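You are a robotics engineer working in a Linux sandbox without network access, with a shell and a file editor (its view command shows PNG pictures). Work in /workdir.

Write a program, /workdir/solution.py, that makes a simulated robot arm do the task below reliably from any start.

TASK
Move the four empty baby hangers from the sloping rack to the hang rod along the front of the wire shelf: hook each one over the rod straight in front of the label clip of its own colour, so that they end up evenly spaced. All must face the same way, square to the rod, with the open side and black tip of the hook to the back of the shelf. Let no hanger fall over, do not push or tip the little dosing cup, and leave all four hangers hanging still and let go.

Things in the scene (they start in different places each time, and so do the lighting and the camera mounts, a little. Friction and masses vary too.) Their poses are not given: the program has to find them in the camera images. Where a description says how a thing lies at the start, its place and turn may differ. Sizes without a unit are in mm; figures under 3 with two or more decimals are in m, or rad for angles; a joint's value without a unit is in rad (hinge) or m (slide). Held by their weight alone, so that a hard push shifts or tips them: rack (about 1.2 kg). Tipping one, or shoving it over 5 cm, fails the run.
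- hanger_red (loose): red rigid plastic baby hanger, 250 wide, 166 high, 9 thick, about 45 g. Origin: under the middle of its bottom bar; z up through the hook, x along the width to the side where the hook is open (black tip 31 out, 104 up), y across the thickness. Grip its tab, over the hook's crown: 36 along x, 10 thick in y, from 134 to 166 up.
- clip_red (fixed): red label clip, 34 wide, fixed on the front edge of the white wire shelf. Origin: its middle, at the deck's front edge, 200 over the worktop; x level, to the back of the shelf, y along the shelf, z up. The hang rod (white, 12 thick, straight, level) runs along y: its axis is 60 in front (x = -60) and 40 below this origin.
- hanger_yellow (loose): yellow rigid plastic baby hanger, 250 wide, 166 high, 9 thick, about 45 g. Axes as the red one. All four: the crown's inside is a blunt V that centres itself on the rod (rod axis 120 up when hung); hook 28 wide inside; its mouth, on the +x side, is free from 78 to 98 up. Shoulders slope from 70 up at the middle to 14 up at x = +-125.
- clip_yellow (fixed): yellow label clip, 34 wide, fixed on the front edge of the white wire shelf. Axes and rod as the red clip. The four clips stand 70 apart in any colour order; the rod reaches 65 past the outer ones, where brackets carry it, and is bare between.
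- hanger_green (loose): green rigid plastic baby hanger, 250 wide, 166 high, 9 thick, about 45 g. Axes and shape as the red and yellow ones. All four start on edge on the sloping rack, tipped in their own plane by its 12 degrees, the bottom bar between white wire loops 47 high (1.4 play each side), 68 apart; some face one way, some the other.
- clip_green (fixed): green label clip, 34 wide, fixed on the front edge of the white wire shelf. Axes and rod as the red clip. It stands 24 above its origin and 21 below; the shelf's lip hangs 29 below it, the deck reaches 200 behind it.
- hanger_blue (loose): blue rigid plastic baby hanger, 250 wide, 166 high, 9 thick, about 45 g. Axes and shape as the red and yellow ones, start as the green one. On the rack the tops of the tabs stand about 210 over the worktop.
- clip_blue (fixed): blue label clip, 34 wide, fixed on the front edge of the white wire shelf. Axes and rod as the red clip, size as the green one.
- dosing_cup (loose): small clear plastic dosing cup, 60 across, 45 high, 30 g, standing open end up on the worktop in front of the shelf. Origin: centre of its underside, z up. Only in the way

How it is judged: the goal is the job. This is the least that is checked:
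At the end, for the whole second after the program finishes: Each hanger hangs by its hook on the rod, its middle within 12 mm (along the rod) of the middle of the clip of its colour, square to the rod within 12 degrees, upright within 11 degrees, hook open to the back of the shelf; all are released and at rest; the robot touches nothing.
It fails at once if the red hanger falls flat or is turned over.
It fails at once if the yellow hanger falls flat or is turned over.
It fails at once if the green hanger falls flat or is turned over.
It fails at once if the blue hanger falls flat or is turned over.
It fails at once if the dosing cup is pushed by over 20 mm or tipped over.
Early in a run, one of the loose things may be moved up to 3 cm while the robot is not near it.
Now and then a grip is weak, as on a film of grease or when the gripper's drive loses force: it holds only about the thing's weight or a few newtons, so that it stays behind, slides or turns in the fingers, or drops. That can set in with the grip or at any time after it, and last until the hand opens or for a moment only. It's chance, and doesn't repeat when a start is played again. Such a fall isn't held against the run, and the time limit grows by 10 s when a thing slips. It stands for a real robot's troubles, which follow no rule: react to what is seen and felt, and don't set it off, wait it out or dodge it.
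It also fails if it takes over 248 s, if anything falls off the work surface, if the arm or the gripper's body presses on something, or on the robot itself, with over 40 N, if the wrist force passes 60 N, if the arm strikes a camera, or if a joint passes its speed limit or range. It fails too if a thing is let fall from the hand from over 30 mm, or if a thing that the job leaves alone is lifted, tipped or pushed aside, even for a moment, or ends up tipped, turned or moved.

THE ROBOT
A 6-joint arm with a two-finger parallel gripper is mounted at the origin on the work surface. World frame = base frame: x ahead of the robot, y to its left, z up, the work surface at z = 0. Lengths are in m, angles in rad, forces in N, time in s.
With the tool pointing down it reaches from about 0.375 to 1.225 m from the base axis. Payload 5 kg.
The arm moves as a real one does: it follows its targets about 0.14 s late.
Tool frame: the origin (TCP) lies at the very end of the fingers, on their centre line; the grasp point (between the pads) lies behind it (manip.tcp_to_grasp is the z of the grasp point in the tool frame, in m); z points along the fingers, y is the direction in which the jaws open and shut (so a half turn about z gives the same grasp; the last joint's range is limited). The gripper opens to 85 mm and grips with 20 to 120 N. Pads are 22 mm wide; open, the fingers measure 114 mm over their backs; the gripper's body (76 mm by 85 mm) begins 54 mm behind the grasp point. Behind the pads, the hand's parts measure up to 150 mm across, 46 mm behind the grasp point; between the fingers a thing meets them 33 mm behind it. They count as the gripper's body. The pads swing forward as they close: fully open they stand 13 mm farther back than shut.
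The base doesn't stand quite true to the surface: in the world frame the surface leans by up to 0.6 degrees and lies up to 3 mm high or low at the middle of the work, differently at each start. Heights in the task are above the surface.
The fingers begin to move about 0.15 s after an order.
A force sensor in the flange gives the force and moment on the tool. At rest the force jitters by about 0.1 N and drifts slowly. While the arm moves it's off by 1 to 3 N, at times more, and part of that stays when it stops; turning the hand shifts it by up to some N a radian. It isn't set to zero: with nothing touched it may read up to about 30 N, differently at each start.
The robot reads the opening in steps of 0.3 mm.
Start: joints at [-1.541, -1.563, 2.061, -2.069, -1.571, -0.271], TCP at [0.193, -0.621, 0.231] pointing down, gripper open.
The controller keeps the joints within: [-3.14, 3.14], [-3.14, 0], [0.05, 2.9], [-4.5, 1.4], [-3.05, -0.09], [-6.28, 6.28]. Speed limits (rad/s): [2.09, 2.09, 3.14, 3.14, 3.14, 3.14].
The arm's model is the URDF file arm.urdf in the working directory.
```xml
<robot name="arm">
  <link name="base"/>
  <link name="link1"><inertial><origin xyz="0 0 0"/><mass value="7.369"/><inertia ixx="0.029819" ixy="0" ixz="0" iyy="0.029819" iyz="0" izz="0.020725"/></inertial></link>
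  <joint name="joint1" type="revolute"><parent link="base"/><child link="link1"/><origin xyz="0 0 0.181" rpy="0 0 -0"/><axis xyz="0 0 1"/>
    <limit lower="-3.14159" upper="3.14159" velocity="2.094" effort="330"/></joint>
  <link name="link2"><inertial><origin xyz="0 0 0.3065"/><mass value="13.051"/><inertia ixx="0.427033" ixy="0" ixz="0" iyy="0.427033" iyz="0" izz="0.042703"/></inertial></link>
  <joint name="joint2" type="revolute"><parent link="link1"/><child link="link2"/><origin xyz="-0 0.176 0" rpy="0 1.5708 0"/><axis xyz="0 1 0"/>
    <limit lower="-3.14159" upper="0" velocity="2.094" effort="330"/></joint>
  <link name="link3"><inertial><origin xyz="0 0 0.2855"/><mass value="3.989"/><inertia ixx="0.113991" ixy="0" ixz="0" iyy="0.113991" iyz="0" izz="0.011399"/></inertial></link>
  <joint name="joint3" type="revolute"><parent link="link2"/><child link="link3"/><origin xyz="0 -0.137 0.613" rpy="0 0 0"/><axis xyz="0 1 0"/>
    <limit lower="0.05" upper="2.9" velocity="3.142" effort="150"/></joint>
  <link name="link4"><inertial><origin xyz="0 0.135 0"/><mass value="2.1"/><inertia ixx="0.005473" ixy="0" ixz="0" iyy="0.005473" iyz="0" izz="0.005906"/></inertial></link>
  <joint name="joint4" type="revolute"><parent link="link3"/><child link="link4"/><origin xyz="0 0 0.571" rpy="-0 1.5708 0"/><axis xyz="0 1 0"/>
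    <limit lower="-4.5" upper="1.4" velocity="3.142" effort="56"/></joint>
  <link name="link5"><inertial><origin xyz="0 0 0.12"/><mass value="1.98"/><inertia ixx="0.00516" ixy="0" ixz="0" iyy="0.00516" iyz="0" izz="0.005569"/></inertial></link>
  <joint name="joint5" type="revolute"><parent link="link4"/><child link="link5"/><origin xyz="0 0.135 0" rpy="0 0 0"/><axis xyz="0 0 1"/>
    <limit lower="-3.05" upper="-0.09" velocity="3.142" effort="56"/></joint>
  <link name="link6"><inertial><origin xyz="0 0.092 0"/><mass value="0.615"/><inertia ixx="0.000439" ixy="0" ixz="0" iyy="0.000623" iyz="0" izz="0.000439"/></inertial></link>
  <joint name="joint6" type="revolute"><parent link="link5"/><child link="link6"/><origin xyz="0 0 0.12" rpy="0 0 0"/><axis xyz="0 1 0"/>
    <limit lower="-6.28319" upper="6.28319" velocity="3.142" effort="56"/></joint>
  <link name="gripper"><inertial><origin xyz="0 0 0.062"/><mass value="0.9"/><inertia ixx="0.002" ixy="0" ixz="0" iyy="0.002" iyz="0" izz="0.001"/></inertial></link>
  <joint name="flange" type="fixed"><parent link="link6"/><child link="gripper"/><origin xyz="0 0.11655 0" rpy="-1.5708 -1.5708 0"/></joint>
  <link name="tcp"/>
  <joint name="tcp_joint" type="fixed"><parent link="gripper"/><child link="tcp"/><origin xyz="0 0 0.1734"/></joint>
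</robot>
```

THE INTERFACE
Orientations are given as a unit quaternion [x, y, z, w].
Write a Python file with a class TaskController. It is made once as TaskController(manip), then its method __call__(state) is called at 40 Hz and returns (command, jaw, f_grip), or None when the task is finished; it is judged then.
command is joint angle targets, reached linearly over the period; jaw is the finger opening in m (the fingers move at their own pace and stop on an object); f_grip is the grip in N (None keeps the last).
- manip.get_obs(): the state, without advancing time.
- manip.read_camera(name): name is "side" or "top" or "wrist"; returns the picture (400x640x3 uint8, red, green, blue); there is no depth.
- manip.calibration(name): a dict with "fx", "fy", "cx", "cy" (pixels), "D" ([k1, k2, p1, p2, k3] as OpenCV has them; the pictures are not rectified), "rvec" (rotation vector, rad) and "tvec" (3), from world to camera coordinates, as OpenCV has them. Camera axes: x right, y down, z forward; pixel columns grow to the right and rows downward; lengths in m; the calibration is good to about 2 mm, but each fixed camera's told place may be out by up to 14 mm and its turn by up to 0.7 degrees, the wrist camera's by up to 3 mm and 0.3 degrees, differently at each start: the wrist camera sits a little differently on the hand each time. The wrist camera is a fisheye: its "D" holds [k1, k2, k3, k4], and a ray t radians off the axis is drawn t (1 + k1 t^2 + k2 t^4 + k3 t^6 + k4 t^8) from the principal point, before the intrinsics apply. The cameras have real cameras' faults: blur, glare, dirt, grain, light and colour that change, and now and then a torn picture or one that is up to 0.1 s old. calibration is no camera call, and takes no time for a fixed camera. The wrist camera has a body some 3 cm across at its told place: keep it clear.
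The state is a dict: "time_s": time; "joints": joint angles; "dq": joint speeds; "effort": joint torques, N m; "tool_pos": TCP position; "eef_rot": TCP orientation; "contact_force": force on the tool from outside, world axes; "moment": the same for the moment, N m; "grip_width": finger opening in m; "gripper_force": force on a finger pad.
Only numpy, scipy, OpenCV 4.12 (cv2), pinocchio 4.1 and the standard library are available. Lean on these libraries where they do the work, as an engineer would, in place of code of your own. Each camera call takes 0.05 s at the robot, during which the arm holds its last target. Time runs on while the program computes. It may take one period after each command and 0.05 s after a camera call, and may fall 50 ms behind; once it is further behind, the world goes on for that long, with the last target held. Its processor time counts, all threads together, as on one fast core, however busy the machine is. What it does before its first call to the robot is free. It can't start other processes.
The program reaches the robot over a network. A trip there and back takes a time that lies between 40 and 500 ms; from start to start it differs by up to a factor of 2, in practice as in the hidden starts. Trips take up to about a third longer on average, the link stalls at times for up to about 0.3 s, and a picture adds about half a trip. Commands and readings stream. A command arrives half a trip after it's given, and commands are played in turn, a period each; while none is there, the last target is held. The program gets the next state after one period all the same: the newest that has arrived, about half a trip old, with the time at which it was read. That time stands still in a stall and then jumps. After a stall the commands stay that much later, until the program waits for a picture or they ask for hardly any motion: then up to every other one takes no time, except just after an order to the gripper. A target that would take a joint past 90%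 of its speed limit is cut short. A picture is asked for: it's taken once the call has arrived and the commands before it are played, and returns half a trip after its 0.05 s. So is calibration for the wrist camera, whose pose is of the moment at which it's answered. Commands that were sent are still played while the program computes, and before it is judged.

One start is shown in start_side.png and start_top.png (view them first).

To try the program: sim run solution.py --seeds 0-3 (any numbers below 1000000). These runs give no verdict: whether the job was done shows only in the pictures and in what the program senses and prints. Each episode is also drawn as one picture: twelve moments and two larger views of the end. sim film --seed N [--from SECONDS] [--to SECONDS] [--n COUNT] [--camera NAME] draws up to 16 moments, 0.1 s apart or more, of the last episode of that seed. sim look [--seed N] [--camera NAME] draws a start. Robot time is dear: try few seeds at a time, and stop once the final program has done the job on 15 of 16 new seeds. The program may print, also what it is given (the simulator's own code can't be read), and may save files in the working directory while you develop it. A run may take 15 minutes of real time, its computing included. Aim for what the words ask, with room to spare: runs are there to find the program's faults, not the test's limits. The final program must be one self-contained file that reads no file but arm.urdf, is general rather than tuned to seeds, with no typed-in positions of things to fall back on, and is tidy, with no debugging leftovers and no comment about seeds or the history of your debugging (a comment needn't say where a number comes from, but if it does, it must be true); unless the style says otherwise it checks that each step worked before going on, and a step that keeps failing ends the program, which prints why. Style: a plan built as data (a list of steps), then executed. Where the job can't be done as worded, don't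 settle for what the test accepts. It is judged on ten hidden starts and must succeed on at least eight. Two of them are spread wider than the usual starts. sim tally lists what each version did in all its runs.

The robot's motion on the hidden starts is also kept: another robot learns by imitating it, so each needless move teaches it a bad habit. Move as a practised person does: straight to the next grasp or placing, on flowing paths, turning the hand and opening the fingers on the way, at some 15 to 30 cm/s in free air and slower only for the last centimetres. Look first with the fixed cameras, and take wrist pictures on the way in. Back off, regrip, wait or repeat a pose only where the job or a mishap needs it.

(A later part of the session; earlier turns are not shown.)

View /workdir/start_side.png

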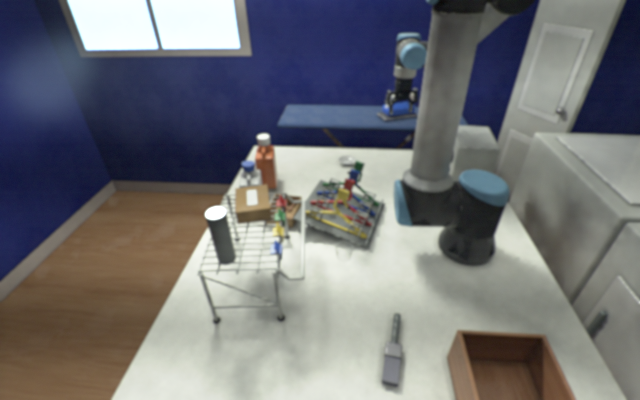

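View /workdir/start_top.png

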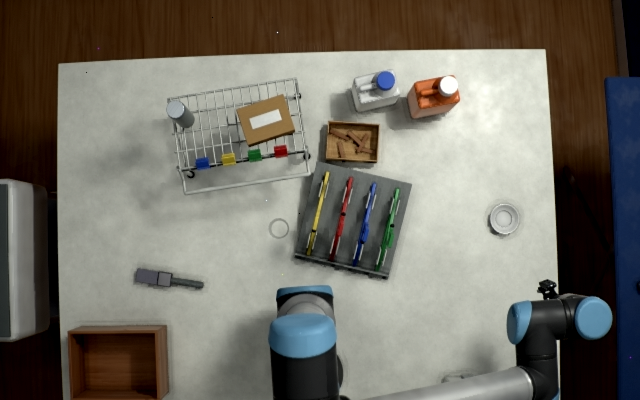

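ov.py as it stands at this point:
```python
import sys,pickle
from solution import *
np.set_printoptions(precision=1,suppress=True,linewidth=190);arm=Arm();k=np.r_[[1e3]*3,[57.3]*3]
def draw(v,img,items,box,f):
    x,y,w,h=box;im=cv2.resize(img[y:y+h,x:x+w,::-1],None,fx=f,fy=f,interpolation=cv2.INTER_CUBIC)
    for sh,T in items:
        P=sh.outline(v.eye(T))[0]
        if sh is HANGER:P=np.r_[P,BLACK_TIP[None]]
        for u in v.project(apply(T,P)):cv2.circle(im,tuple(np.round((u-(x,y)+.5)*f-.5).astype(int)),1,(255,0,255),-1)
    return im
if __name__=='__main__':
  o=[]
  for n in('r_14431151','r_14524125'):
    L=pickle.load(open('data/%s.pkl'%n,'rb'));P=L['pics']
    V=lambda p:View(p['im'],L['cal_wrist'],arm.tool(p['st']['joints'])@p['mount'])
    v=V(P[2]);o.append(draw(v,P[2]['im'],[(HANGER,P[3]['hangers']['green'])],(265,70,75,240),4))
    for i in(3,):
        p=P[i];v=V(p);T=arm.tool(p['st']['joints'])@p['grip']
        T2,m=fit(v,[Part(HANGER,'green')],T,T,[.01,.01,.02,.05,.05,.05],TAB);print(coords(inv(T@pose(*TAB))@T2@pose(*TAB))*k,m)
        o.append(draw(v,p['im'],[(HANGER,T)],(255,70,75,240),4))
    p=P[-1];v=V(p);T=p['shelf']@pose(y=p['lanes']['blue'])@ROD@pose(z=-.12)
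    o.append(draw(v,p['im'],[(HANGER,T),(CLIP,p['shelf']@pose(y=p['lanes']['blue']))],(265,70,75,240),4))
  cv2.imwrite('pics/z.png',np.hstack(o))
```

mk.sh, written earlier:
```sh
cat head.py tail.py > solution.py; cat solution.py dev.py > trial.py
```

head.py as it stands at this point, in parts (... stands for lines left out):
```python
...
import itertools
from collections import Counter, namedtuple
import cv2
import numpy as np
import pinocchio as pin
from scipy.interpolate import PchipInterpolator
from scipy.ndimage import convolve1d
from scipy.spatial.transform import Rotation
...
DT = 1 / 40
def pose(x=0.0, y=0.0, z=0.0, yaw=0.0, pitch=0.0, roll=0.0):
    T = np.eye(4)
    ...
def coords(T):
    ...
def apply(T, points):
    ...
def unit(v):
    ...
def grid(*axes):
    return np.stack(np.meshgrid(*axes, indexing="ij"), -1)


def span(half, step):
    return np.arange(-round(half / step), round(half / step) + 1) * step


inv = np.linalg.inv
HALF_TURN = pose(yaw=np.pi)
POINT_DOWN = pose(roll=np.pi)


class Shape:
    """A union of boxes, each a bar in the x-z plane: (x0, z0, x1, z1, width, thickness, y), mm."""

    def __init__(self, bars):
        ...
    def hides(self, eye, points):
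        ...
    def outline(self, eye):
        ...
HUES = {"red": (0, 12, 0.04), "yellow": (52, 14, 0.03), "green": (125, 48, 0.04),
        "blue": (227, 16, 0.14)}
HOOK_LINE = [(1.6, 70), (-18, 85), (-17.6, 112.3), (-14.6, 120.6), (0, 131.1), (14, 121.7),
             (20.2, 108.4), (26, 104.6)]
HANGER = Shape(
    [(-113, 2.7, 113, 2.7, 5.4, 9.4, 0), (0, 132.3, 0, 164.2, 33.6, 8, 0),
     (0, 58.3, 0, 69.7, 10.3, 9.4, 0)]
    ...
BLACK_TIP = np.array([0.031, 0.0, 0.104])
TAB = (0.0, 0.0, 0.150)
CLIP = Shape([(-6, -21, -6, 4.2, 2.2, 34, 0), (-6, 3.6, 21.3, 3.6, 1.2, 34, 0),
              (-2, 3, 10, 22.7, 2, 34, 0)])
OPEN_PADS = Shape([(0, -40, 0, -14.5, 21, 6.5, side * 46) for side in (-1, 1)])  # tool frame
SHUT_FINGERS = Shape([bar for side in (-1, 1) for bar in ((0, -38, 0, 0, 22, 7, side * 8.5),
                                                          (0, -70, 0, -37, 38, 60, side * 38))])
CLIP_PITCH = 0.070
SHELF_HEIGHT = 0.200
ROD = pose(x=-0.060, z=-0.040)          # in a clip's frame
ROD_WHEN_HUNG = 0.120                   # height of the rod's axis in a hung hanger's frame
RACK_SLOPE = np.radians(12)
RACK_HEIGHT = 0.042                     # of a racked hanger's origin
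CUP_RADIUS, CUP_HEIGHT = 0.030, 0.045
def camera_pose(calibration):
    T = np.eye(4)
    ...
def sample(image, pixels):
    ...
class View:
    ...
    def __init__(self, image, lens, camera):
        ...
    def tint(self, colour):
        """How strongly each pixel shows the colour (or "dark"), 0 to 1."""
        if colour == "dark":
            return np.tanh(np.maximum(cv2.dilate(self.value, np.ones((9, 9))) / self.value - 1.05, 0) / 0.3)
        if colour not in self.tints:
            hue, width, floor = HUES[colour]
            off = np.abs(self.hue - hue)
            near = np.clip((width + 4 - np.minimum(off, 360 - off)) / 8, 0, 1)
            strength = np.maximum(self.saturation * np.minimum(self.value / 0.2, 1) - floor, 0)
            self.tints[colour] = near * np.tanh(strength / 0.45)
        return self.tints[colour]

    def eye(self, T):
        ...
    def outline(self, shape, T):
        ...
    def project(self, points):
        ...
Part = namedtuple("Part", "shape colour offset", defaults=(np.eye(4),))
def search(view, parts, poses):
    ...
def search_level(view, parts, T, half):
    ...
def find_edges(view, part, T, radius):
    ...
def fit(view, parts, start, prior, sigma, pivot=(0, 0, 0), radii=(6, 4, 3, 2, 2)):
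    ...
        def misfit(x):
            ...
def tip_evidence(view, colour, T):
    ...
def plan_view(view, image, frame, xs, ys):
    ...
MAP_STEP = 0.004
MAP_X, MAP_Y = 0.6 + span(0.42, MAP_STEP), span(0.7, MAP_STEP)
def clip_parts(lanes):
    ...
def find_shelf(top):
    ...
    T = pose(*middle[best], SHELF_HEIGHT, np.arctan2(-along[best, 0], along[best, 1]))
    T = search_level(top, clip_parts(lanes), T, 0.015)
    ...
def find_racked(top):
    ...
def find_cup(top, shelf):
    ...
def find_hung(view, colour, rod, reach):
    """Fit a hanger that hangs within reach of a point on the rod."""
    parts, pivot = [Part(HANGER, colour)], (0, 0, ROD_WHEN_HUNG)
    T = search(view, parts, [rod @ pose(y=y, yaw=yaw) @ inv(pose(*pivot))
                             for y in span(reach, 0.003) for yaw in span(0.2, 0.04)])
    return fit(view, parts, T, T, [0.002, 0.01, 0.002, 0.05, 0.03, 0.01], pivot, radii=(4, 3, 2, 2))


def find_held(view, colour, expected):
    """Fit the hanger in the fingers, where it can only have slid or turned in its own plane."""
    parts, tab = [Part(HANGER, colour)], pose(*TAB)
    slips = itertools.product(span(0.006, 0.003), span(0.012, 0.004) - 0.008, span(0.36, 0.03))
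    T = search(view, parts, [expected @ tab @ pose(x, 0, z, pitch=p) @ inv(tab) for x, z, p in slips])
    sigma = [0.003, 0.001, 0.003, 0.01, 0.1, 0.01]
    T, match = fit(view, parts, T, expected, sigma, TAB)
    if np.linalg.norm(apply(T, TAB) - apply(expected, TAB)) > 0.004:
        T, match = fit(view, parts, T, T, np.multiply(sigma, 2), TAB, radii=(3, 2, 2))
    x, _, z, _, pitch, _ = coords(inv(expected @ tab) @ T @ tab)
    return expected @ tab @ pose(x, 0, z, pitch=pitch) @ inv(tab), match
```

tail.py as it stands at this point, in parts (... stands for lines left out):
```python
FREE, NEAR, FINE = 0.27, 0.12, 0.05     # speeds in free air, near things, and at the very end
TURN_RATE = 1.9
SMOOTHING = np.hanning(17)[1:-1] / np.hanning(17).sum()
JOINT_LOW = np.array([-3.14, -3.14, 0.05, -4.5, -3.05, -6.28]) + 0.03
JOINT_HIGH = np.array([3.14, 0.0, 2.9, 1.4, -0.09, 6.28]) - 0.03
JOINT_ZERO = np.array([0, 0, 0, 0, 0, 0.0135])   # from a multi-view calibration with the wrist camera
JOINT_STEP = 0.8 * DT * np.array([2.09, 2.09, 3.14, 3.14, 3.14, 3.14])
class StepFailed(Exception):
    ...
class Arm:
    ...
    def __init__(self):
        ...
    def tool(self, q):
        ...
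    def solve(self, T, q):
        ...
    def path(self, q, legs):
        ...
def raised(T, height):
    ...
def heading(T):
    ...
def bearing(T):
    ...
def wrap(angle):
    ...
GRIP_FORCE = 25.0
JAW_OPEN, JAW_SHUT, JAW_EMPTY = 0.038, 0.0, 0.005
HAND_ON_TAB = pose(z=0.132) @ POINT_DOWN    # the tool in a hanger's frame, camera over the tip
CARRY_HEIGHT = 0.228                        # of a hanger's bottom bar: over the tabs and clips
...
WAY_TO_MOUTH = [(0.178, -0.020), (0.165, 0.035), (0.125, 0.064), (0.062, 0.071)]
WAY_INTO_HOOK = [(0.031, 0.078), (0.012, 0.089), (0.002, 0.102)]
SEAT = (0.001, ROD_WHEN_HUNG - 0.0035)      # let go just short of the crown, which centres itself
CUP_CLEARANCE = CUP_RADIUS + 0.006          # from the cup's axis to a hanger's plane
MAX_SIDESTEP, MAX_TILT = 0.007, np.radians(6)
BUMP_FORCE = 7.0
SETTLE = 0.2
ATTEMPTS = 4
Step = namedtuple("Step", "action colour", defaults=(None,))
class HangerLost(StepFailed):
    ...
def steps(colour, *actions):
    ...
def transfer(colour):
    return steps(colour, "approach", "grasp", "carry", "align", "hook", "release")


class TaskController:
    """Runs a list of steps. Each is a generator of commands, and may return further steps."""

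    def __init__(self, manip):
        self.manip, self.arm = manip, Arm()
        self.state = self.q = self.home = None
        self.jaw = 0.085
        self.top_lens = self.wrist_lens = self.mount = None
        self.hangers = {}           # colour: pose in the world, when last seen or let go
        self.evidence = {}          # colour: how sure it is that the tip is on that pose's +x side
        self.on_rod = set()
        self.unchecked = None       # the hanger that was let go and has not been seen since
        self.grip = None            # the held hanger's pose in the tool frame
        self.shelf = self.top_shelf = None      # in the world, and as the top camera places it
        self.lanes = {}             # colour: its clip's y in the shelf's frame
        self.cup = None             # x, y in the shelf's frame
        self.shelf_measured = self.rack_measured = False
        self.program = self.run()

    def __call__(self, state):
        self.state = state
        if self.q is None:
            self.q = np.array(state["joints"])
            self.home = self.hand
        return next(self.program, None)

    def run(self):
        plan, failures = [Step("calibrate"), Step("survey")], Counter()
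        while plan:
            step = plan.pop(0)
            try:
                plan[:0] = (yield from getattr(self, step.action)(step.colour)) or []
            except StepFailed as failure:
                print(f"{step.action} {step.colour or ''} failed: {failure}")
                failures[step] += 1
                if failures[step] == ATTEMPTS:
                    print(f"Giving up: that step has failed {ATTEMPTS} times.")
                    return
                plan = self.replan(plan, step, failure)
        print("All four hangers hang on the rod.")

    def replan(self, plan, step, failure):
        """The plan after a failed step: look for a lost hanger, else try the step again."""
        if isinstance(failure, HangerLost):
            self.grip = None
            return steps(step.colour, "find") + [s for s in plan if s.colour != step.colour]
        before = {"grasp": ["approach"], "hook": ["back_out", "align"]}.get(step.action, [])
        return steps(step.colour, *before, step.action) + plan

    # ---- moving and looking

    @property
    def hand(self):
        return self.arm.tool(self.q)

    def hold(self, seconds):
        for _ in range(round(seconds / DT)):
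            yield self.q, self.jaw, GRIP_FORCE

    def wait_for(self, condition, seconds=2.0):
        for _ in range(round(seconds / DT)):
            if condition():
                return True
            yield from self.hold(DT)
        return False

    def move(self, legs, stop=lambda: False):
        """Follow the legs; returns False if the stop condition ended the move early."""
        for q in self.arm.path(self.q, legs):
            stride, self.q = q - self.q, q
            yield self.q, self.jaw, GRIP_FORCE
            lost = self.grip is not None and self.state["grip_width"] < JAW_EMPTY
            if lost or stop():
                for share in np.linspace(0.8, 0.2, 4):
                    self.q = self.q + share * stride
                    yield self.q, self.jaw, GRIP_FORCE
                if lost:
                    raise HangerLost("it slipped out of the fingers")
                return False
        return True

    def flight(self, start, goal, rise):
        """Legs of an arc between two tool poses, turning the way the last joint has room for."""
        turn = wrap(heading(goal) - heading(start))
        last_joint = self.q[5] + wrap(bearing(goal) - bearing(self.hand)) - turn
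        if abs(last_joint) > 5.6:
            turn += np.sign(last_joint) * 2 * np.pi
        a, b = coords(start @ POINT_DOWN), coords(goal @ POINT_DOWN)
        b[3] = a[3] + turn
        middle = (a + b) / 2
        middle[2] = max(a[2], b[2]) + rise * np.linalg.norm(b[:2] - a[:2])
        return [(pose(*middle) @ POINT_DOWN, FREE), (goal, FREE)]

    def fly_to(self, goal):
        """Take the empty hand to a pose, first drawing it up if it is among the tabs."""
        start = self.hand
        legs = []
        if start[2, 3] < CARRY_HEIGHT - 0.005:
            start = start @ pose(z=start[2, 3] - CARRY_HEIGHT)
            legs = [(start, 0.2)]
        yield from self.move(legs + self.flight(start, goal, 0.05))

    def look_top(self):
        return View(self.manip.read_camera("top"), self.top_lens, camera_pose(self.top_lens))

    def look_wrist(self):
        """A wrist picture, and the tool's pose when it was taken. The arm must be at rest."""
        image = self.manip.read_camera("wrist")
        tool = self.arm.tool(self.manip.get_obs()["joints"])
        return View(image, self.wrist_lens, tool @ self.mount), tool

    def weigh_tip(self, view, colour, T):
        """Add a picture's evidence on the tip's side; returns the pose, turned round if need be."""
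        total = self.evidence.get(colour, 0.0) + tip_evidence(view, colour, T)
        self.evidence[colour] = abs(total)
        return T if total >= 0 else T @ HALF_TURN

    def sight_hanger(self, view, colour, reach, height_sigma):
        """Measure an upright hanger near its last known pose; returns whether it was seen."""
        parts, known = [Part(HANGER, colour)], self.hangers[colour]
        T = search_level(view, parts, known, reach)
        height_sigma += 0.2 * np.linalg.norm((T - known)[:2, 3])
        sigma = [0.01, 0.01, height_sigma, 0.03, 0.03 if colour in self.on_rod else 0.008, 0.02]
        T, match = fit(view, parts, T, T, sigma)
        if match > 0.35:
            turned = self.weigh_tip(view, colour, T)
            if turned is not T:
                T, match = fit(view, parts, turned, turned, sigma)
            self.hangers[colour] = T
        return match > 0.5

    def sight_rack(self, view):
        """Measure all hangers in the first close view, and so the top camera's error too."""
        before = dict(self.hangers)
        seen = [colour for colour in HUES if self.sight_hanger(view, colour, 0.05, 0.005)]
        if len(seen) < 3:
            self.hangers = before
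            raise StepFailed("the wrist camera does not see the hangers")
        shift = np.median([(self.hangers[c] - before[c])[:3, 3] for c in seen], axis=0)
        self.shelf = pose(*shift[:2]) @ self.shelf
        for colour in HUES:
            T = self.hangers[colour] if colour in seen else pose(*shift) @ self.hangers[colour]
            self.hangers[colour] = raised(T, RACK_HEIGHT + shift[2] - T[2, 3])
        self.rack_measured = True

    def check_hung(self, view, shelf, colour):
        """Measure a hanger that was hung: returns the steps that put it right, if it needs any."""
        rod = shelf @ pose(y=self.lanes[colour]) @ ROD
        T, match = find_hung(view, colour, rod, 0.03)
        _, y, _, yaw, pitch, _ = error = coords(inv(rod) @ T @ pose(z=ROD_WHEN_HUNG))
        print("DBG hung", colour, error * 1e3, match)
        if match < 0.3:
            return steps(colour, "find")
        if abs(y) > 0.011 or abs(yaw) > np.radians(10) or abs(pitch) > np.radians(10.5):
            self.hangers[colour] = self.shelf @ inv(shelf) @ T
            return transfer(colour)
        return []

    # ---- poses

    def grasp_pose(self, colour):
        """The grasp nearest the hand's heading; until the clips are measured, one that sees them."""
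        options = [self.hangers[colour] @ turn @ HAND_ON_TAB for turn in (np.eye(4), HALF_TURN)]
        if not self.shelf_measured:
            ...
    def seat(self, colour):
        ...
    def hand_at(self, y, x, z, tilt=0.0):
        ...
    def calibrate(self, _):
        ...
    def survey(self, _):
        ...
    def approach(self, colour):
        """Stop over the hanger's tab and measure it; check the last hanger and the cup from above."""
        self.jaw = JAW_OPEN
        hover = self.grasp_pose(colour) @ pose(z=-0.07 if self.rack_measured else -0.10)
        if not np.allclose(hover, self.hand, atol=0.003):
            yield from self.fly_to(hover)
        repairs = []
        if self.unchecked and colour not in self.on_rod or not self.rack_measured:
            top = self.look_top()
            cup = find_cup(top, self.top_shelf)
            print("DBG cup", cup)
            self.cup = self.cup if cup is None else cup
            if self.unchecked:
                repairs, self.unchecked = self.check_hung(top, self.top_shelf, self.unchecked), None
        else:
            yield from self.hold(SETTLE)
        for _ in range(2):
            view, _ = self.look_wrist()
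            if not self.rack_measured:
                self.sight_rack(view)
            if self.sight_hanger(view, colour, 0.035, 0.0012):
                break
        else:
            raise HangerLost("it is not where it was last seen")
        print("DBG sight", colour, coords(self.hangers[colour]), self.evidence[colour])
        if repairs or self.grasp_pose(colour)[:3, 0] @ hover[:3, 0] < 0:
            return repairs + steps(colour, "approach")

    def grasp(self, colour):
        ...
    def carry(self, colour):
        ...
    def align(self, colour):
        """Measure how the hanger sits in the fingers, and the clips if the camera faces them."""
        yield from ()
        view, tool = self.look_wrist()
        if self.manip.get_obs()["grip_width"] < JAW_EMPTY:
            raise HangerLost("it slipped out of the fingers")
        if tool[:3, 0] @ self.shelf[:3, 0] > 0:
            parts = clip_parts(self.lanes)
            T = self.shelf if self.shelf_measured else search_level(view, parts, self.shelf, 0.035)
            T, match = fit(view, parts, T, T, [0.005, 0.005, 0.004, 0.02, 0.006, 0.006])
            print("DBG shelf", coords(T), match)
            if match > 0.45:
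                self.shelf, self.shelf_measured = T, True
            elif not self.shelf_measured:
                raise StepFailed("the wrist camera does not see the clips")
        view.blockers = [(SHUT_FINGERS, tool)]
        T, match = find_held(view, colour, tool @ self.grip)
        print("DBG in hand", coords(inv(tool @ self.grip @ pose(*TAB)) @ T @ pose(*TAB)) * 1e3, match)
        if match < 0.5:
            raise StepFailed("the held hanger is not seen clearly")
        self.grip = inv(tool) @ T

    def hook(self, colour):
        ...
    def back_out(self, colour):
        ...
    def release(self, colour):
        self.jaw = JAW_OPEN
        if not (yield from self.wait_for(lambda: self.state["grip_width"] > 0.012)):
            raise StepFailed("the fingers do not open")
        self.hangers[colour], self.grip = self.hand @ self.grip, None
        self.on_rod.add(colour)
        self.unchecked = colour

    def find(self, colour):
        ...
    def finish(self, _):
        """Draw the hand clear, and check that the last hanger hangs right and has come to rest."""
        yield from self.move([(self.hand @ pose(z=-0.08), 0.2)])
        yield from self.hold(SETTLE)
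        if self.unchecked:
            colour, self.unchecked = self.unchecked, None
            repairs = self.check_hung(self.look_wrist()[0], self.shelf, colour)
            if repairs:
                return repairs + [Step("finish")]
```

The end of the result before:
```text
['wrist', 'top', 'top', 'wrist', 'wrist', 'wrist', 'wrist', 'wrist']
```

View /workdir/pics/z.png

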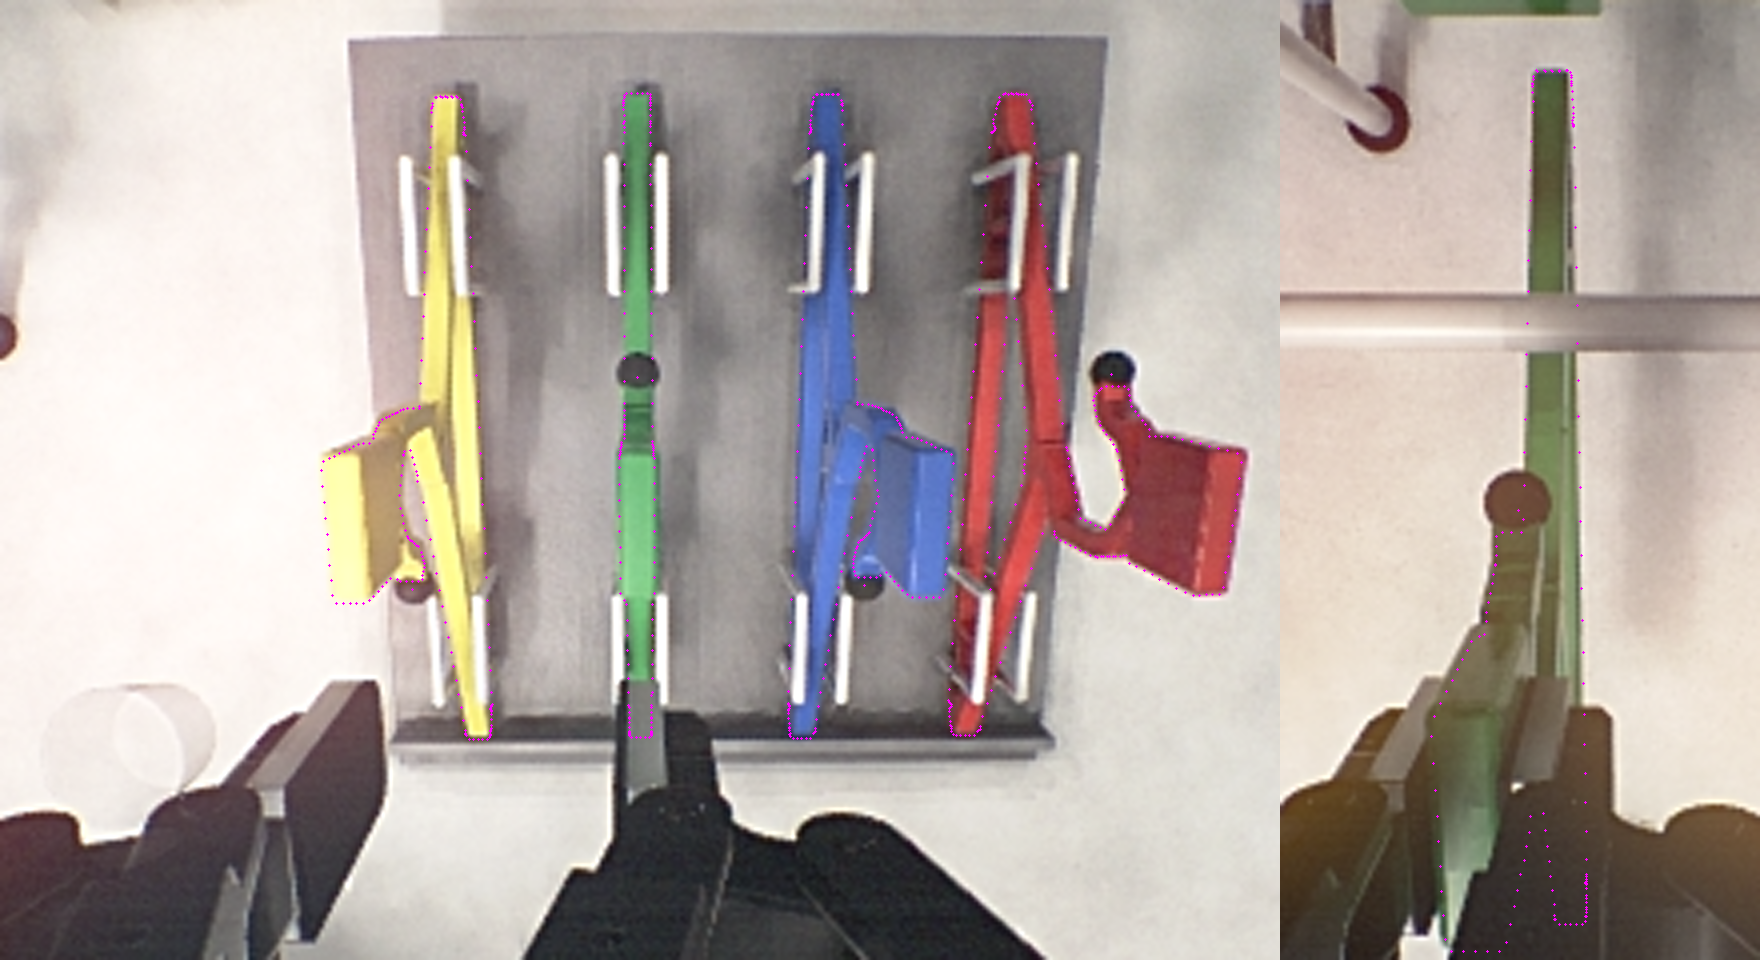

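```bash
cd /workdir; export OMP_NUM_THREADS=1 OPENBLAS_NUM_THREADS=1; python3 - <<'E'
s=open('head.py').read()
a=s.index("def find_held")
s=s[:a]+'''def find_held(view, colour, expected):
    """Fit the hanger in the fingers, where it can only have slid or turned in its own plane.

    A slip is believed only if it explains the picture clearly better. Lens flare can change the
    hue of dark plastic, so any strong colour will do when the hanger's own fits badly.
    """
    tab, sigma = pose(*TAB), np.array([0.003, 0.001, 0.003, 0.01, 0.1, 0.01])
    slips = [expected @ tab @ pose(x, 0, z, pitch=pitch) @ inv(tab) for x, z, pitch in
             itertools.product(span(0.006, 0.003), span(0.012, 0.004) - 0.008, span(0.36, 0.03))]
    best, best_match = expected, 0.0
    for parts in ([Part(HANGER, colour)], [Part(HANGER, "any")]):
        for start in (expected, search(view, parts, slips)):
            T, match = fit(view, parts, start, expected, sigma, TAB)
            if np.linalg.norm(apply(T, TAB) - apply(expected, TAB)) > 0.004:
                T, match = fit(view, parts, T, T, 2 * sigma, TAB, radii=(3, 2, 2))
            if match > best_match + 0.05:
                best, best_match = T, match
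        if best_match > 0.7:
            break
    x, _, z, _, pitch, _ = coords(inv(expected @ tab) @ best @ tab)
    return expected @ tab @ pose(x, 0, z, pitch=pitch) @ inv(tab), best_match
'''
s=s.replace('''(or "dark"), 0 to 1."""
''','''(or "any" colour, or "dark"), 0 to 1."""
        if colour == "any":
            return np.tanh(self.saturation / 0.45)
''')
s=s.replace("inv = np.linalg.inv\n",'''def levelled(T, pitch=0.0):
    """The pose with its place and heading kept, but with no roll and the given pitch."""
    return pose(*coords(T)[:4], pitch)


inv = np.linalg.inv
''')
open('head.py','w').write(s)
s=open('tail.py').read()
s=s.replace("T, match = fit(view, parts, T, T, [0.005, 0.005, 0.004, 0.02, 0.006, 0.006])","T, match = fit(view, parts, T, levelled(T), [0.005, 0.005, 0.004, 0.02, 0.006, 0.006])")
s=s.replace("""        T, match = fit(view, parts, T, T, sigma)
        if match > 0.35:""","""        slope = 0.0 if colour in self.on_rod else RACK_SLOPE

        def measure(T):
            return fit(view, parts, T, levelled(T, -np.sign(T[2, 0]) * slope), sigma)

        T, match = measure(T)
        if match > 0.35:""").replace("T, match = fit(view, parts, turned, turned, sigma)","T, match = measure(turned)")
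open('tail.py','w').write(s)
E
sh mk.sh; cat > ih.py <<'E'
from ov import *
import glob
for n in sys.argv[1:] or sorted(glob.glob('data/r_15*')):
    L=pickle.load(open(n,'rb'));print(n)
    for p in L['pics']:
        if p['grip'] is None or p['name']!='wrist':continue
        v=View(p['im'],L['cal_wrist'],p['mount']);v.blockers=[(SHUT_FINGERS,np.eye(4))];G=p['grip']
        c=max(HUES,key=lambda c:v.tint(c)[90:260,285:305].sum())
        T,m=find_held(v,c,G);r=[]
        for d in (pose(0,0,.008),pose(.002,0,.014,0,.15),pose(0,0,.003,0,-.2)):
            T2,m2=find_held(v,c,G@pose(*TAB)@d@inv(pose(*TAB)));r.append((coords(inv(T@pose(0,0,.12))@T2@pose(0,0,.12))*k)[[0,2,4]])
        print('  %-6s'%c,(coords(inv(G@pose(*TAB))@T@pose(*TAB))*k)[[0,2,4]],'%.2f'%m,*r)
E
python3 ih.py; python3 - <<'E'
import pickle,cv2,numpy as np
L=pickle.load(open('/workdir/data/r_15117661.pkl','rb'))
cv2.imwrite('/workdir/pics/z.png',np.hstack([cv2.resize(p['im'][170:250,270:330,::-1],None,fx=6,fy=6,interpolation=cv2.INTER_CUBIC) for p in L['pics'] if p['name']=='top']))
E
```

View /workdir/pics/z.png

```text
data/r_15086095.pkl
  green  [1.  0.9 0.7] 0.74 [1.1 4.6 0.9] [ 1.8 10.8  1.8] [0.3 1.2 0.3]
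  green  [1.  0.8 0.8] 0.75 [1.1 4.7 0.9] [1.6 5.9 1.2] [0.3 1.2 0.2]
  green  [1.  0.8 0.8] 0.74 [1.1 4.7 0.8] [ 1.8 11.1  1.8] [0.3 1.4 0.2]
  green  [1.  0.8 0.8] 0.74 [1.2 5.9 1. ] [ 1.7 11.1  1.8] [0.3 1.3 0.2]
data/r_15112321.pkl
  red    [1.3 2.2 0.8] 0.81 [1.  3.6 0.8] [1.9 9.4 1.7] [0.1 0.4 0.1]
  green  [0.8 0.4 0.2] 0.82 [1.2 5.8 1. ] [1.7 7.1 1.3] [0.3 1.  0.2]
  blue   [-0.3  1.5 -0.1] 0.85 [-0.2  0.4 -0.1] [-1.3  4.  -0.9] [-0.6  1.2 -0.3]
  yellow [1.6 1.1 0.3] 0.77 [0.5 5.2 1.1] [ 1.7 10.4  1.7] [-0.4  0.3  0.3]
data/r_15113243.pkl
  red    [1.5 2.1 0.5] 0.84 [0.3 0.6 0.2] [1.6 5.1 1.1] [0.2 0.4 0.1]
  green  [1.3 0.  0.5] 0.80 [0.9 6.  0.9] [1.7 7.8 1.4] [0.1 2.3 0.2]
  blue   [-1.1  1.5 -0.4] 0.87 [-0.6  1.3 -0.3] [-1.2  3.2 -0.8] [-0.6  1.3 -0.4]
  yellow [1.2 0.8 0.4] 0.77 [1.1 5.3 0.9] [ 2.2 10.1  1.8] [0.4 1.6 0.3]
data/r_15117661.pkl
  red    [ 1.5 -0.6  0.9] 0.81 [0.9 6.8 1.1] [ 2.7 14.4  2.5] [0.3 0.9 0.2]
  green  [-0.4 -1.4 -0.1] 0.85 [1.1 6.8 1.1] [1.4 7.6 1.3] [0.2 3.  0.4]
  yellow [-1.3 -0.7 -0.4] 0.88 [ 0.2 -0.5  0.1] [-0.1  0.2 -0.1] [-0.5  1.6 -0.3]
  blue   [0.2 0.6 0.4] 0.78 [2.8 4.2 1.6] [1.5 7.3 1.4] [0.5 0.9 0.3]
```

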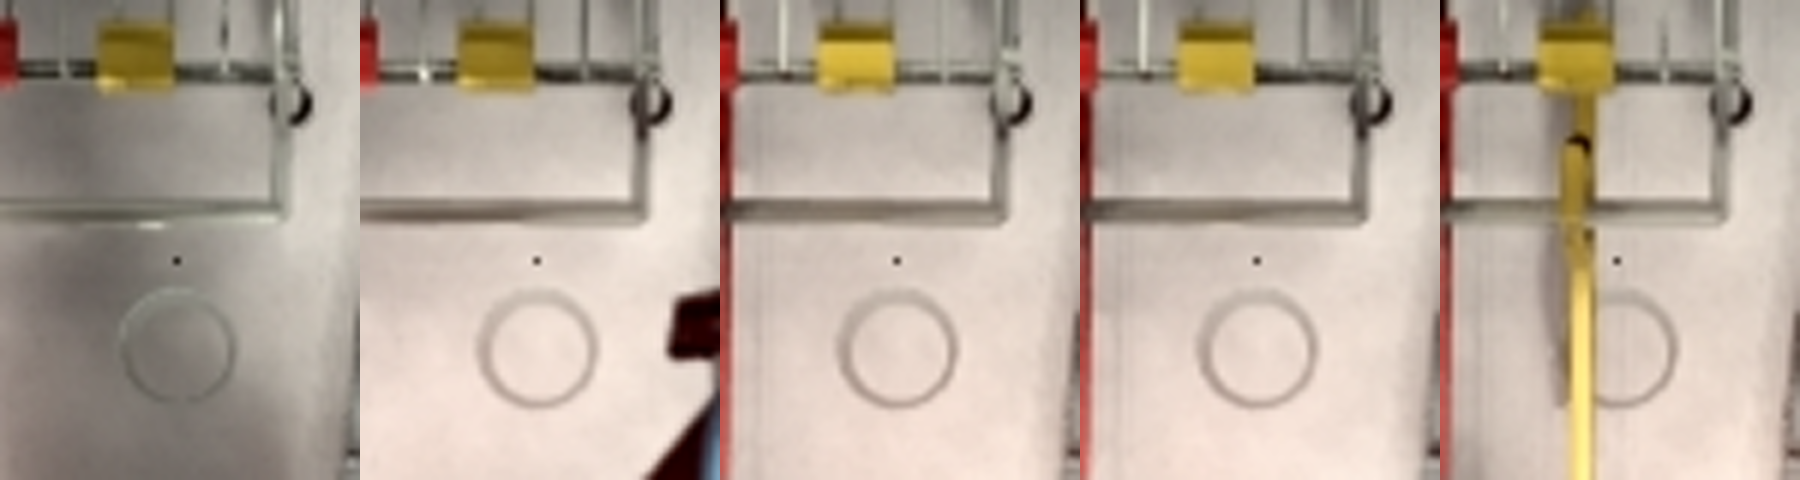

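```bash
cd /workdir; export OMP_NUM_THREADS=1 OPENBLAS_NUM_THREADS=1; cat > ih2.py <<'E'
from ov import *
import glob
D=[]
for n in sorted(glob.glob('data/r_15*')):
    L=pickle.load(open(n,'rb'))
    for p in L['pics'][:5 if '6095' in n else 99]:
        if p['grip'] is None or p['name']!='wrist':continue
        v=View(p['im'],L['cal_wrist'],p['mount']);v.blockers=[(SHUT_FINGERS,np.eye(4))]
        D.append((v,max(HUES,key=lambda c:v.tint(c)[90:260,285:305].sum()),p['grip']))
def fh(view,colour,expected,mode):
    tab=pose(*TAB);sz,zs,re=mode;sigma=np.array([.004,.001,sz,.01,.1,.01])
    slips=[expected @ tab @ pose(x, 0, z, pitch=pitch) @ inv(tab) for x, z, pitch in itertools.product(span(0.006, 0.003), span(0.012, 0.003) - 0.009, span(0.36, 0.03))]
    bm=-1
    for parts in ([Part(HANGER, colour)], [Part(HANGER, "any")]):
        for start in [search(view, parts, slips)]+[expected@pose(z=z) for z in zs]:
            T,m=fit(view,parts,start,expected,sigma,TAB)
            if re:T,m=fit(view,parts,T,T,sigma,TAB,radii=(3,2))
            if m>bm:best,bm=T,m
        if bm>.7:break
    return best
np.set_printoptions(precision=0)
for mode in ((.005,[],0),(.005,[0],0),(.008,[0,-.008],0),(.005,[0,-.008],1),(.01,[0,-.006,-.012],0)):
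    print(mode)
    for d in (pose(),pose(0,0,.004),pose(0,0,.008),pose(.002,0,.014,0,.15)):
        r=np.array([coords(inv(G@pose(0,0,.12))@fh(v,c,G@pose(*TAB)@d@inv(pose(*TAB)),mode)@pose(0,0,.12))*k for v,c,G in D]);print('  z',r[:,2],'x',r[:,0])
E
python3 ih2.py
```

```text
(0.005, [], 0)
  z [ 2.  3.  1.  2. -0.  3.  0.  2.  2. -1. -2. -1.  1.] x [ 1.  1.  1. -0.  1.  1.  1. -1.  1.  1. -0. -1.  0.]
  z [ 3.  3.  1.  2.  2.  3.  3.  3.  3.  0. -1. -0.  2.] x [ 1.  1.  1. -1.  2.  2.  1. -1.  2.  1. -0. -1.  1.]
  z [4. 4. 4. 3. 3. 3. 5. 3. 5. 5. 3. 1. 5.] x [ 1.  2.  2. -1.  2.  2.  2. -2.  2.  2.  0. -2.  3.]
  z [ 7. 10.  8.  3.  9.  5.  8.  4.  9.  9.  5.  2.  8.] x [ 2.  3.  3. -1.  4.  2.  3. -2.  3.  3.  3. -2.  2.]
(0.005, [0], 0)
  z [ 2.  3.  1.  2. -0.  3.  0.  2.  2. -1. -2. -1.  1.] x [ 1.  1.  1. -0.  1.  1.  1. -1.  1.  1. -1. -1.  0.]
  z [ 3.  4.  1.  2.  5.  3.  3.  3.  3.  4. -1. -0.  2.] x [ 1.  2.  1. -1.  1.  2.  1. -1.  2.  2. -0. -1.  1.]
  z [4. 4. 4. 3. 3. 4. 5. 3. 5. 5. 3. 1. 5.] x [ 1.  2.  2. -1.  2.  2.  2. -2.  2.  2.  0. -2.  3.]
  z [ 7. 10.  8.  3.  9.  5.  8.  4.  9.  9.  5.  2.  8.] x [ 2.  3.  3. -1.  4.  2.  3. -2.  3.  3.  3. -2.  2.]
(0.008, [0, -0.008], 0)
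  z [ 2.  3.  1.  2. -0.  3.  1.  2.  2. -1. -2. -1.  1.] x [ 1.  1.  1. -1.  1.  1.  1. -1.  1.  1. -1. -1.  0.]
  z [ 2.  3.  1.  2.  0.  3.  3.  3.  3.  4. -2. -1.  2.] x [ 1.  1.  1. -1.  1.  2.  1. -1.  2.  2. -1. -1.  1.]
  z [ 3.  4.  1.  3.  4.  3.  4.  3.  4.  4. -2. -1.  2.] x [ 1.  2.  1. -1.  2.  2.  2. -2.  2.  2. -0. -1.  1.]
  z [ 5.  5.  4.  2.  3.  4.  6.  3.  7.  6.  0. -0.  6.] x [ 2.  2.  2. -1.  2.  2.  2. -1.  2.  2.  0. -1.  1.]
(0.005, [0, -0.008], 1)
  z [ 1.  2. -0.  1. -2.  2. -0.  2.  2. -1. -3. -1.  1.] x [ 1.  1.  0. -0. -0.  1.  1. -1.  1.  1. -1. -1.  0.]
  z [ 2.  3.  0.  2.  4.  3.  2.  2.  3.  4. -3. -1.  1.] x [ 1.  1.  1. -0.  1.  1.  1. -1.  2.  2. -1. -1.  0.]
  z [ 3.  3.  1.  2.  6.  3.  4.  3.  4.  5.  2. -1.  4.] x [ 1.  1.  1. -1.  1.  2.  2. -1.  2.  2.  0. -1.  3.]
  z [ 6.  9.  7.  2.  8.  3.  7.  3.  7.  9.  2. -1.  7.] x [ 2.  2.  2. -1.  3.  2.  3. -2.  3.  3.  2. -1.  1.]
(0.01, [0, -0.006, -0.012], 0)
  z [ 2.  3.  1.  2. -0.  3.  1.  2.  3. -1. -3. -1.  3.] x [ 1.  1.  1. -1.  1.  1.  1. -1.  1.  1. -1. -1.  2.]
  z [ 2.  3.  1.  2.  0.  3.  3.  3.  3.  4. -3. -1.  2.] x [ 1.  1.  1. -1.  1.  2.  1. -1.  2.  2. -1. -1.  1.]
  z [ 3.  4.  1.  2.  0.  3.  4.  3.  4.  4. -2. -1.  2.] x [ 1.  1.  1. -1.  1.  2.  1. -1.  2.  2. -1. -1.  1.]
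  z [ 5.  4.  2.  2.  3.  4.  6.  3.  6.  1. -1. -1.  5.] x [ 2.  2.  1. -1.  2.  2.  2. -1.  2.  1. -0. -1.  3.]
```

```bash
cd /workdir; export OMP_NUM_THREADS=1 OPENBLAS_NUM_THREADS=1; python3 - <<'E'
s=open('head.py').read()
a=s.index("def find_held")
s=s[:a]+'''def find_held(view, colour, expected):
    """Fit the hanger in the fingers, where it can only have slid down or turned in its plane.

    Lens flare can change the hue of dark plastic, so any strong colour will do when the
    hanger's own fits badly.
    """
    tab, sigma = pose(*TAB), [0.004, 0.001, 0.01, 0.01, 0.1, 0.01]
    slips = [expected @ tab @ pose(x, 0, z, pitch=pitch) @ inv(tab) for x, z, pitch in
             itertools.product(span(0.006, 0.003), span(0.012, 0.004) - 0.008, span(0.36, 0.03))]
    fits = []
    for parts in ([Part(HANGER, colour)], [Part(HANGER, "any")]):
        starts = [expected @ pose(z=z) for z in (0, -0.006, -0.012)] + [search(view, parts, slips)]
        fits += [fit(view, parts, start, expected, sigma, TAB) for start in starts]
        T, match = max(fits, key=lambda result: result[1])
        if match > 0.7:
            break
    x, _, z, _, pitch, _ = coords(inv(expected @ tab) @ T @ tab)
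    return expected @ tab @ pose(x, 0, min(z, 0), pitch=pitch) @ inv(tab), match
'''
open('head.py','w').write(s)
s=open('tail.py').read()
s=s.replace("self.unchecked = None       # the hanger that was let go and has not been seen since","self.unchecked = set()      # hangers that were let go and have not been seen since")
a=s.index("    def check_hung");b=s.index("    # ---- poses")
s=s[:a]+'''    def check_hung(self, view, shelf):
        """Measure the newly hung hangers that show; returns steps for any that hang askew."""
        repairs = []
        for colour in sorted(self.unchecked):
            rod = shelf @ pose(y=self.lanes[colour]) @ ROD
            T, match = find_hung(view, colour, rod, 0.03)
            _, y, _, yaw, pitch, _ = error = coords(inv(rod) @ T @ pose(z=ROD_WHEN_HUNG))
            print("DBG hung", colour, error * 1e3, match)
            if match > 0.45:
                self.unchecked.remove(colour)
                self.hangers[colour] = self.shelf @ inv(shelf) @ T
                if abs(y) > 0.011 or max(abs(yaw), abs(pitch)) > np.radians(10):
                    print(f"The {colour} hanger hangs askew.")
                    repairs += transfer(colour)
        return repairs

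'''+s[b:]
s=s.replace("""            self.cup = self.cup if cup is None else cup
            if self.unchecked:
                repairs, self.unchecked = self.check_hung(top, self.top_shelf, self.unchecked), None
""","""            if cup is not None and (self.cup is None or not self.on_rod
                                    or np.linalg.norm(cup - self.cup) > 0.008):
                self.cup = cup
            repairs = self.check_hung(top, self.top_shelf)
""").replace("self.unchecked = colour","self.unchecked.add(colour)")
a=s.index("        if self.unchecked:\n            colour, self")
s=s[:a]+'''        repairs = self.check_hung(self.look_wrist()[0], self.shelf)
        repairs += [Step("find", colour) for colour in sorted(self.unchecked)]
        if repairs:
            return repairs + [Step("finish")]
'''
open('tail.py','w').write(s)
E
sh mk.sh; sim run trial.py --seeds 8-15 > out.txt; grep -v -e "DBG cup" -e "DBG sight" -e "DBG shelf" -e "seat 0.0 0.0 0.0" -e printed out.txt
```

```text
seed 8: ran (58.0 s, 1.1 s of it while the program computed)
  peaks (forces smoothed over 0.04 s; joint_speed as a share of its limit): {'wrist_N': 2.75, 'joint_speed': 0.64}
    DBG pads [-0.9802 -1.2668  0.3608] 0.5263157894736842
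    DBG in hand [ 1.0961  0.     -1.4819  0.     12.5183  0.    ] 0.9108910891089109
    DBG hung red [  0.0211   2.2422   0.0049  -1.5205 -13.0678 -14.7661] 0.8648648648648649
    DBG in hand [ 0.5944  0.     -0.3159  0.      4.984   0.    ] 0.89
    DBG hung green [ -0.9246   1.3003  -0.12     0.1898 -20.9039  -1.3694] 0.7575757575757576
    carry blue failed: it slipped out of the fingers
    DBG in hand [-0.6853  0.     -1.0643  0.     -2.2584 -0.    ] 0.9108910891089109
    DBG hung blue [ -0.541    3.0687  -0.0994  18.2204 -10.19    -2.7044] 0.6
    DBG in hand [ 1.3158  0.      0.      0.     14.5653  0.    ] 0.900990099009901
    DBG hung yellow [-2.598   1.571  -1.4522 21.4155 -5.3556  5.7554] 0.7054794520547946
    All four hangers hang on the rod.
    log r_15284999
seed 9: ran (53.48 s, 1.12 s of it while the program computed)
  peaks (forces smoothed over 0.04 s; joint_speed as a share of its limit): {'wrist_N': 2.92, 'joint_speed': 0.66}
    DBG pads [-0.2896  1.0928 -0.0452] 0.5
    DBG in hand [ 1.7039  0.      0.      0.     13.2877  0.    ] 0.78
    DBG hung red [-0.0176  1.6194 -0.2773 -1.0251 -2.7893 -3.5816] 0.9240506329113924
    DBG in hand [ 1.1606  0.      0.      0.      9.959  -0.    ] 0.71
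    DBG hung green [ 0.7776  1.8562 -0.0914  3.558  27.4806 -3.4688] 0.7916666666666666
    DBG in hand [-0.8111  0.     -0.9628  0.     -4.7423 -0.    ] 0.8155339805825242
    DBG hung yellow [ 2.5069  0.8321  0.3802 -4.3866  2.0744 -2.0215] 0.636986301369863
    DBG in hand [ 0.3494 -0.      0.      0.      8.6406  0.    ] 0.8217821782178217
    DBG hung blue [ -2.2963   0.9455   0.5615  -3.3299  -3.2953 -11.5702] 0.8275862068965517
    All four hangers hang on the rod.
    log r_15273227
seed 10: ran (57.25 s, 1.09 s of it while the program computed)
  peaks (forces smoothed over 0.04 s; joint_speed as a share of its limit): {'wrist_N': 2.16, 'joint_speed': 0.77}
    DBG pads [-1.6517 -2.0318  1.0428] 0.47368421052631576
    DBG in hand [ 1.9515 -0.      0.      0.     13.9425  0.    ] 0.8613861386138614
    DBG hung green [ 0.3694  3.4537 -0.0123 -8.044  -9.3093  5.6922] 0.655
    DBG in hand [ 1.841   0.     -0.      0.     18.5077 -0.    ] 0.85
    DBG hung red [ -0.6868   2.8726  -0.0568  -4.9642 -10.9737   5.6192] 0.7272727272727273
    DBG in hand [ -0.6553  -0.      -1.6715   0.     -75.2968   0.    ] 0.9368421052631579
    DBG hung blue [-0.039   3.9695 -0.3575  4.6998 32.3933  0.7009] 0.8304093567251462
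    DBG in hand [-0.93   -0.     -4.369   0.     -2.9308  0.    ] 0.875
    DBG hung yellow [-2.432   1.964  -0.8824 -0.3791 -3.0004 -7.1122] 0.8095238095238095
    All four hangers hang on the rod.
    log r_15277181
seed 11: ran (3.83 s, 0.58 s of it while the program computed)
  peaks (forces smoothed over 0.04 s; joint_speed as a share of its limit): {'wrist_N': 0.04, 'joint_speed': 0.0}
    DBG pads [-2.2823  0.6185  0.3753] 0.5131578947368421
    survey  failed: the top camera does not see the clips and the hangers
    survey  failed: the top camera does not see the clips and the hangers
    survey  failed: the top camera does not see the clips and the hangers
    survey  failed: the top camera does not see the clips and the hangers
    Giving up: that step has failed 4 times.
    log r_15228789
seed 12: ran (52.4 s, 1.02 s of it while the program computed)
  peaks (forces smoothed over 0.04 s; joint_speed as a share of its limit): {'wrist_N': 2.36, 'joint_speed': 0.61}
    DBG pads [ 0.4913 -0.4494 -0.5498] 0.5263157894736842
    DBG in hand [ 0.6146 -0.     -0.1113  0.      6.4836  0.    ] 0.83
    DBG hung red [-0.0943  1.6662 -0.2682  3.8213 -5.8367 -3.698 ] 0.6231155778894473
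    DBG in hand [ 1.0041  0.     -0.      0.      4.9066 -0.    ] 0.8712871287128713
    DBG hung green [ 0.4725  2.3048 -0.2301  1.0635  5.3289 -8.8903] 0.9251700680272109
    DBG in hand [ -1.9325  -0.      -0.       0.     -15.1009  -0.    ] 0.9207920792079208
    DBG hung yellow [ 0.9319  0.9409  0.1743 -8.64   -6.0149 -9.0441] 0.7635135135135135
    DBG in hand [ 0.8082  0.      0.      0.      6.4786 -0.    ] 0.8613861386138614
    DBG hung blue [-2.2423  1.7082  0.1703 17.3418 -7.8686  8.5041] 0.7278911564625851
    All four hangers hang on the rod.
    log r_15279522
seed 13: ran (57.14 s, 1.05 s of it while the program computed)
  peaks (forces smoothed over 0.04 s; joint_speed as a share of its limit): {'wrist_N': 2.24, 'joint_speed': 0.66}
    DBG pads [-0.5104  1.2731 -0.0832] 0.5263157894736842
    DBG in hand [ 0.9808 -0.      0.      0.     15.49    0.    ] 0.8613861386138614
    DBG hung red [ -0.1489   1.4261  -0.2484  -2.0447 -10.3479  -3.6611] 0.7933333333333333
    DBG in hand [ 1.0532 -0.      0.      0.      9.421   0.    ] 0.8217821782178217
    DBG hung green [ 0.3228  1.8228 -0.1284 -1.558  -1.8295 -1.7094] 0.9005847953216374
    DBG in hand [-0.9877  0.      0.      0.     -7.3298 -0.    ] 0.9611650485436893
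    DBG hung blue [-0.6221  1.7363 -0.2118 -6.7933 -9.6954 -6.2558] 0.8456375838926175
    DBG in hand [ 0.6406  0.     -1.0134  0.     11.8371  0.    ] 0.8613861386138614
    DBG hung yellow [-2.0246  0.3067  0.0241 -0.5866 -6.0717 -2.1153] 0.6530612244897959
    All four hangers hang on the rod.
    log r_15333607
seed 14: ran (51.21 s, 1.08 s of it while the program computed)
  peaks (forces smoothed over 0.04 s; joint_speed as a share of its limit): {'wrist_N': 3.11, 'joint_speed': 0.72}
    DBG pads [-1.3581  0.5526  0.3483] 0.5526315789473685
    DBG in hand [-0.5549 -0.     -6.623   0.      0.9155  0.    ] 0.8279569892473119
    DBG hung red [  0.4746   2.5366  -0.2112  -6.1007  16.2589 -21.7051] 0.9103448275862069
    DBG in hand [ 0.8051 -0.      0.      0.      5.3643 -0.    ] 0.86
    DBG seat 0.0 0.07285866213960136 0.0
    DBG hung green [ -0.6408   0.9101  -0.4127  -6.5202  76.9195 -10.0111] 0.8993288590604027
    DBG in hand [ -0.4101   0.      -0.       0.     -10.1078   0.    ] 0.8627450980392157
    DBG hung yellow [  1.091    1.8172  -0.1852  -1.5994  19.8125 -21.2589] 0.903448275862069
    DBG in hand [ 0.4233  0.     -0.      0.      5.0312  0.    ] 0.84
    DBG hung blue [ -2.9542   1.6107  -0.178   -4.3239 -12.9235  -5.2199] 0.8551724137931035
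    All four hangers hang on the rod.
    log r_15337346
seed 15: ran (58.89 s, 1.15 s of it while the program computed)
  peaks (forces smoothed over 0.04 s; joint_speed as a share of its limit): {'wrist_N': 2.41, 'joint_speed': 0.74}
    DBG pads [ 0.1194 -2.9391 -0.6903] 0.5263157894736842
    carry red failed: it slipped out of the fingers
    DBG in hand [ 0.2128  0.     -2.781   0.      6.673   0.    ] 0.7978723404255319
    DBG hung red [ 0.2509  3.4521 -0.1629 -5.2308 10.8894 -6.46  ] 0.9041095890410958
    DBG in hand [ 0.342  -0.     -3.1401  0.     -2.8794  0.    ] 0.84
    DBG hung green [ 0.1615  3.1503 -0.0088 -3.0954 10.1818  0.2769] 0.7310344827586207
    DBG in hand [-1.4237  0.     -0.      0.     -6.0933 -0.    ] 0.900990099009901
    DBG hung blue [ 0.1509  2.0023 -0.3453 -5.2585 31.2192 -0.4662] 0.9324324324324325
    DBG in hand [ 1.389   0.     -2.6805  0.      5.9687  0.    ] 0.8829787234042553
    DBG hung yellow [-2.0424  1.4114  1.0435 -5.7945 -4.4729 -3.87  ] 0.6554054054054054
    All four hangers hang on the rod.
    log r_15347218
seed 8 drawn, picture: /workdir/pics/film_27_8.png
seed 9 drawn, picture: /workdir/pics/film_27_9.png
seed 10 drawn, picture: /workdir/pics/film_27_10.png
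seed 12 drawn, picture: /workdir/pics/film_27_12.png
seed 13 drawn, picture: /workdir/pics/film_27_13.png
seed 14 drawn, picture: /workdir/pics/film_27_14.png
seed 15 drawn, picture: /workdir/pics/film_27_15.png
8 run
```

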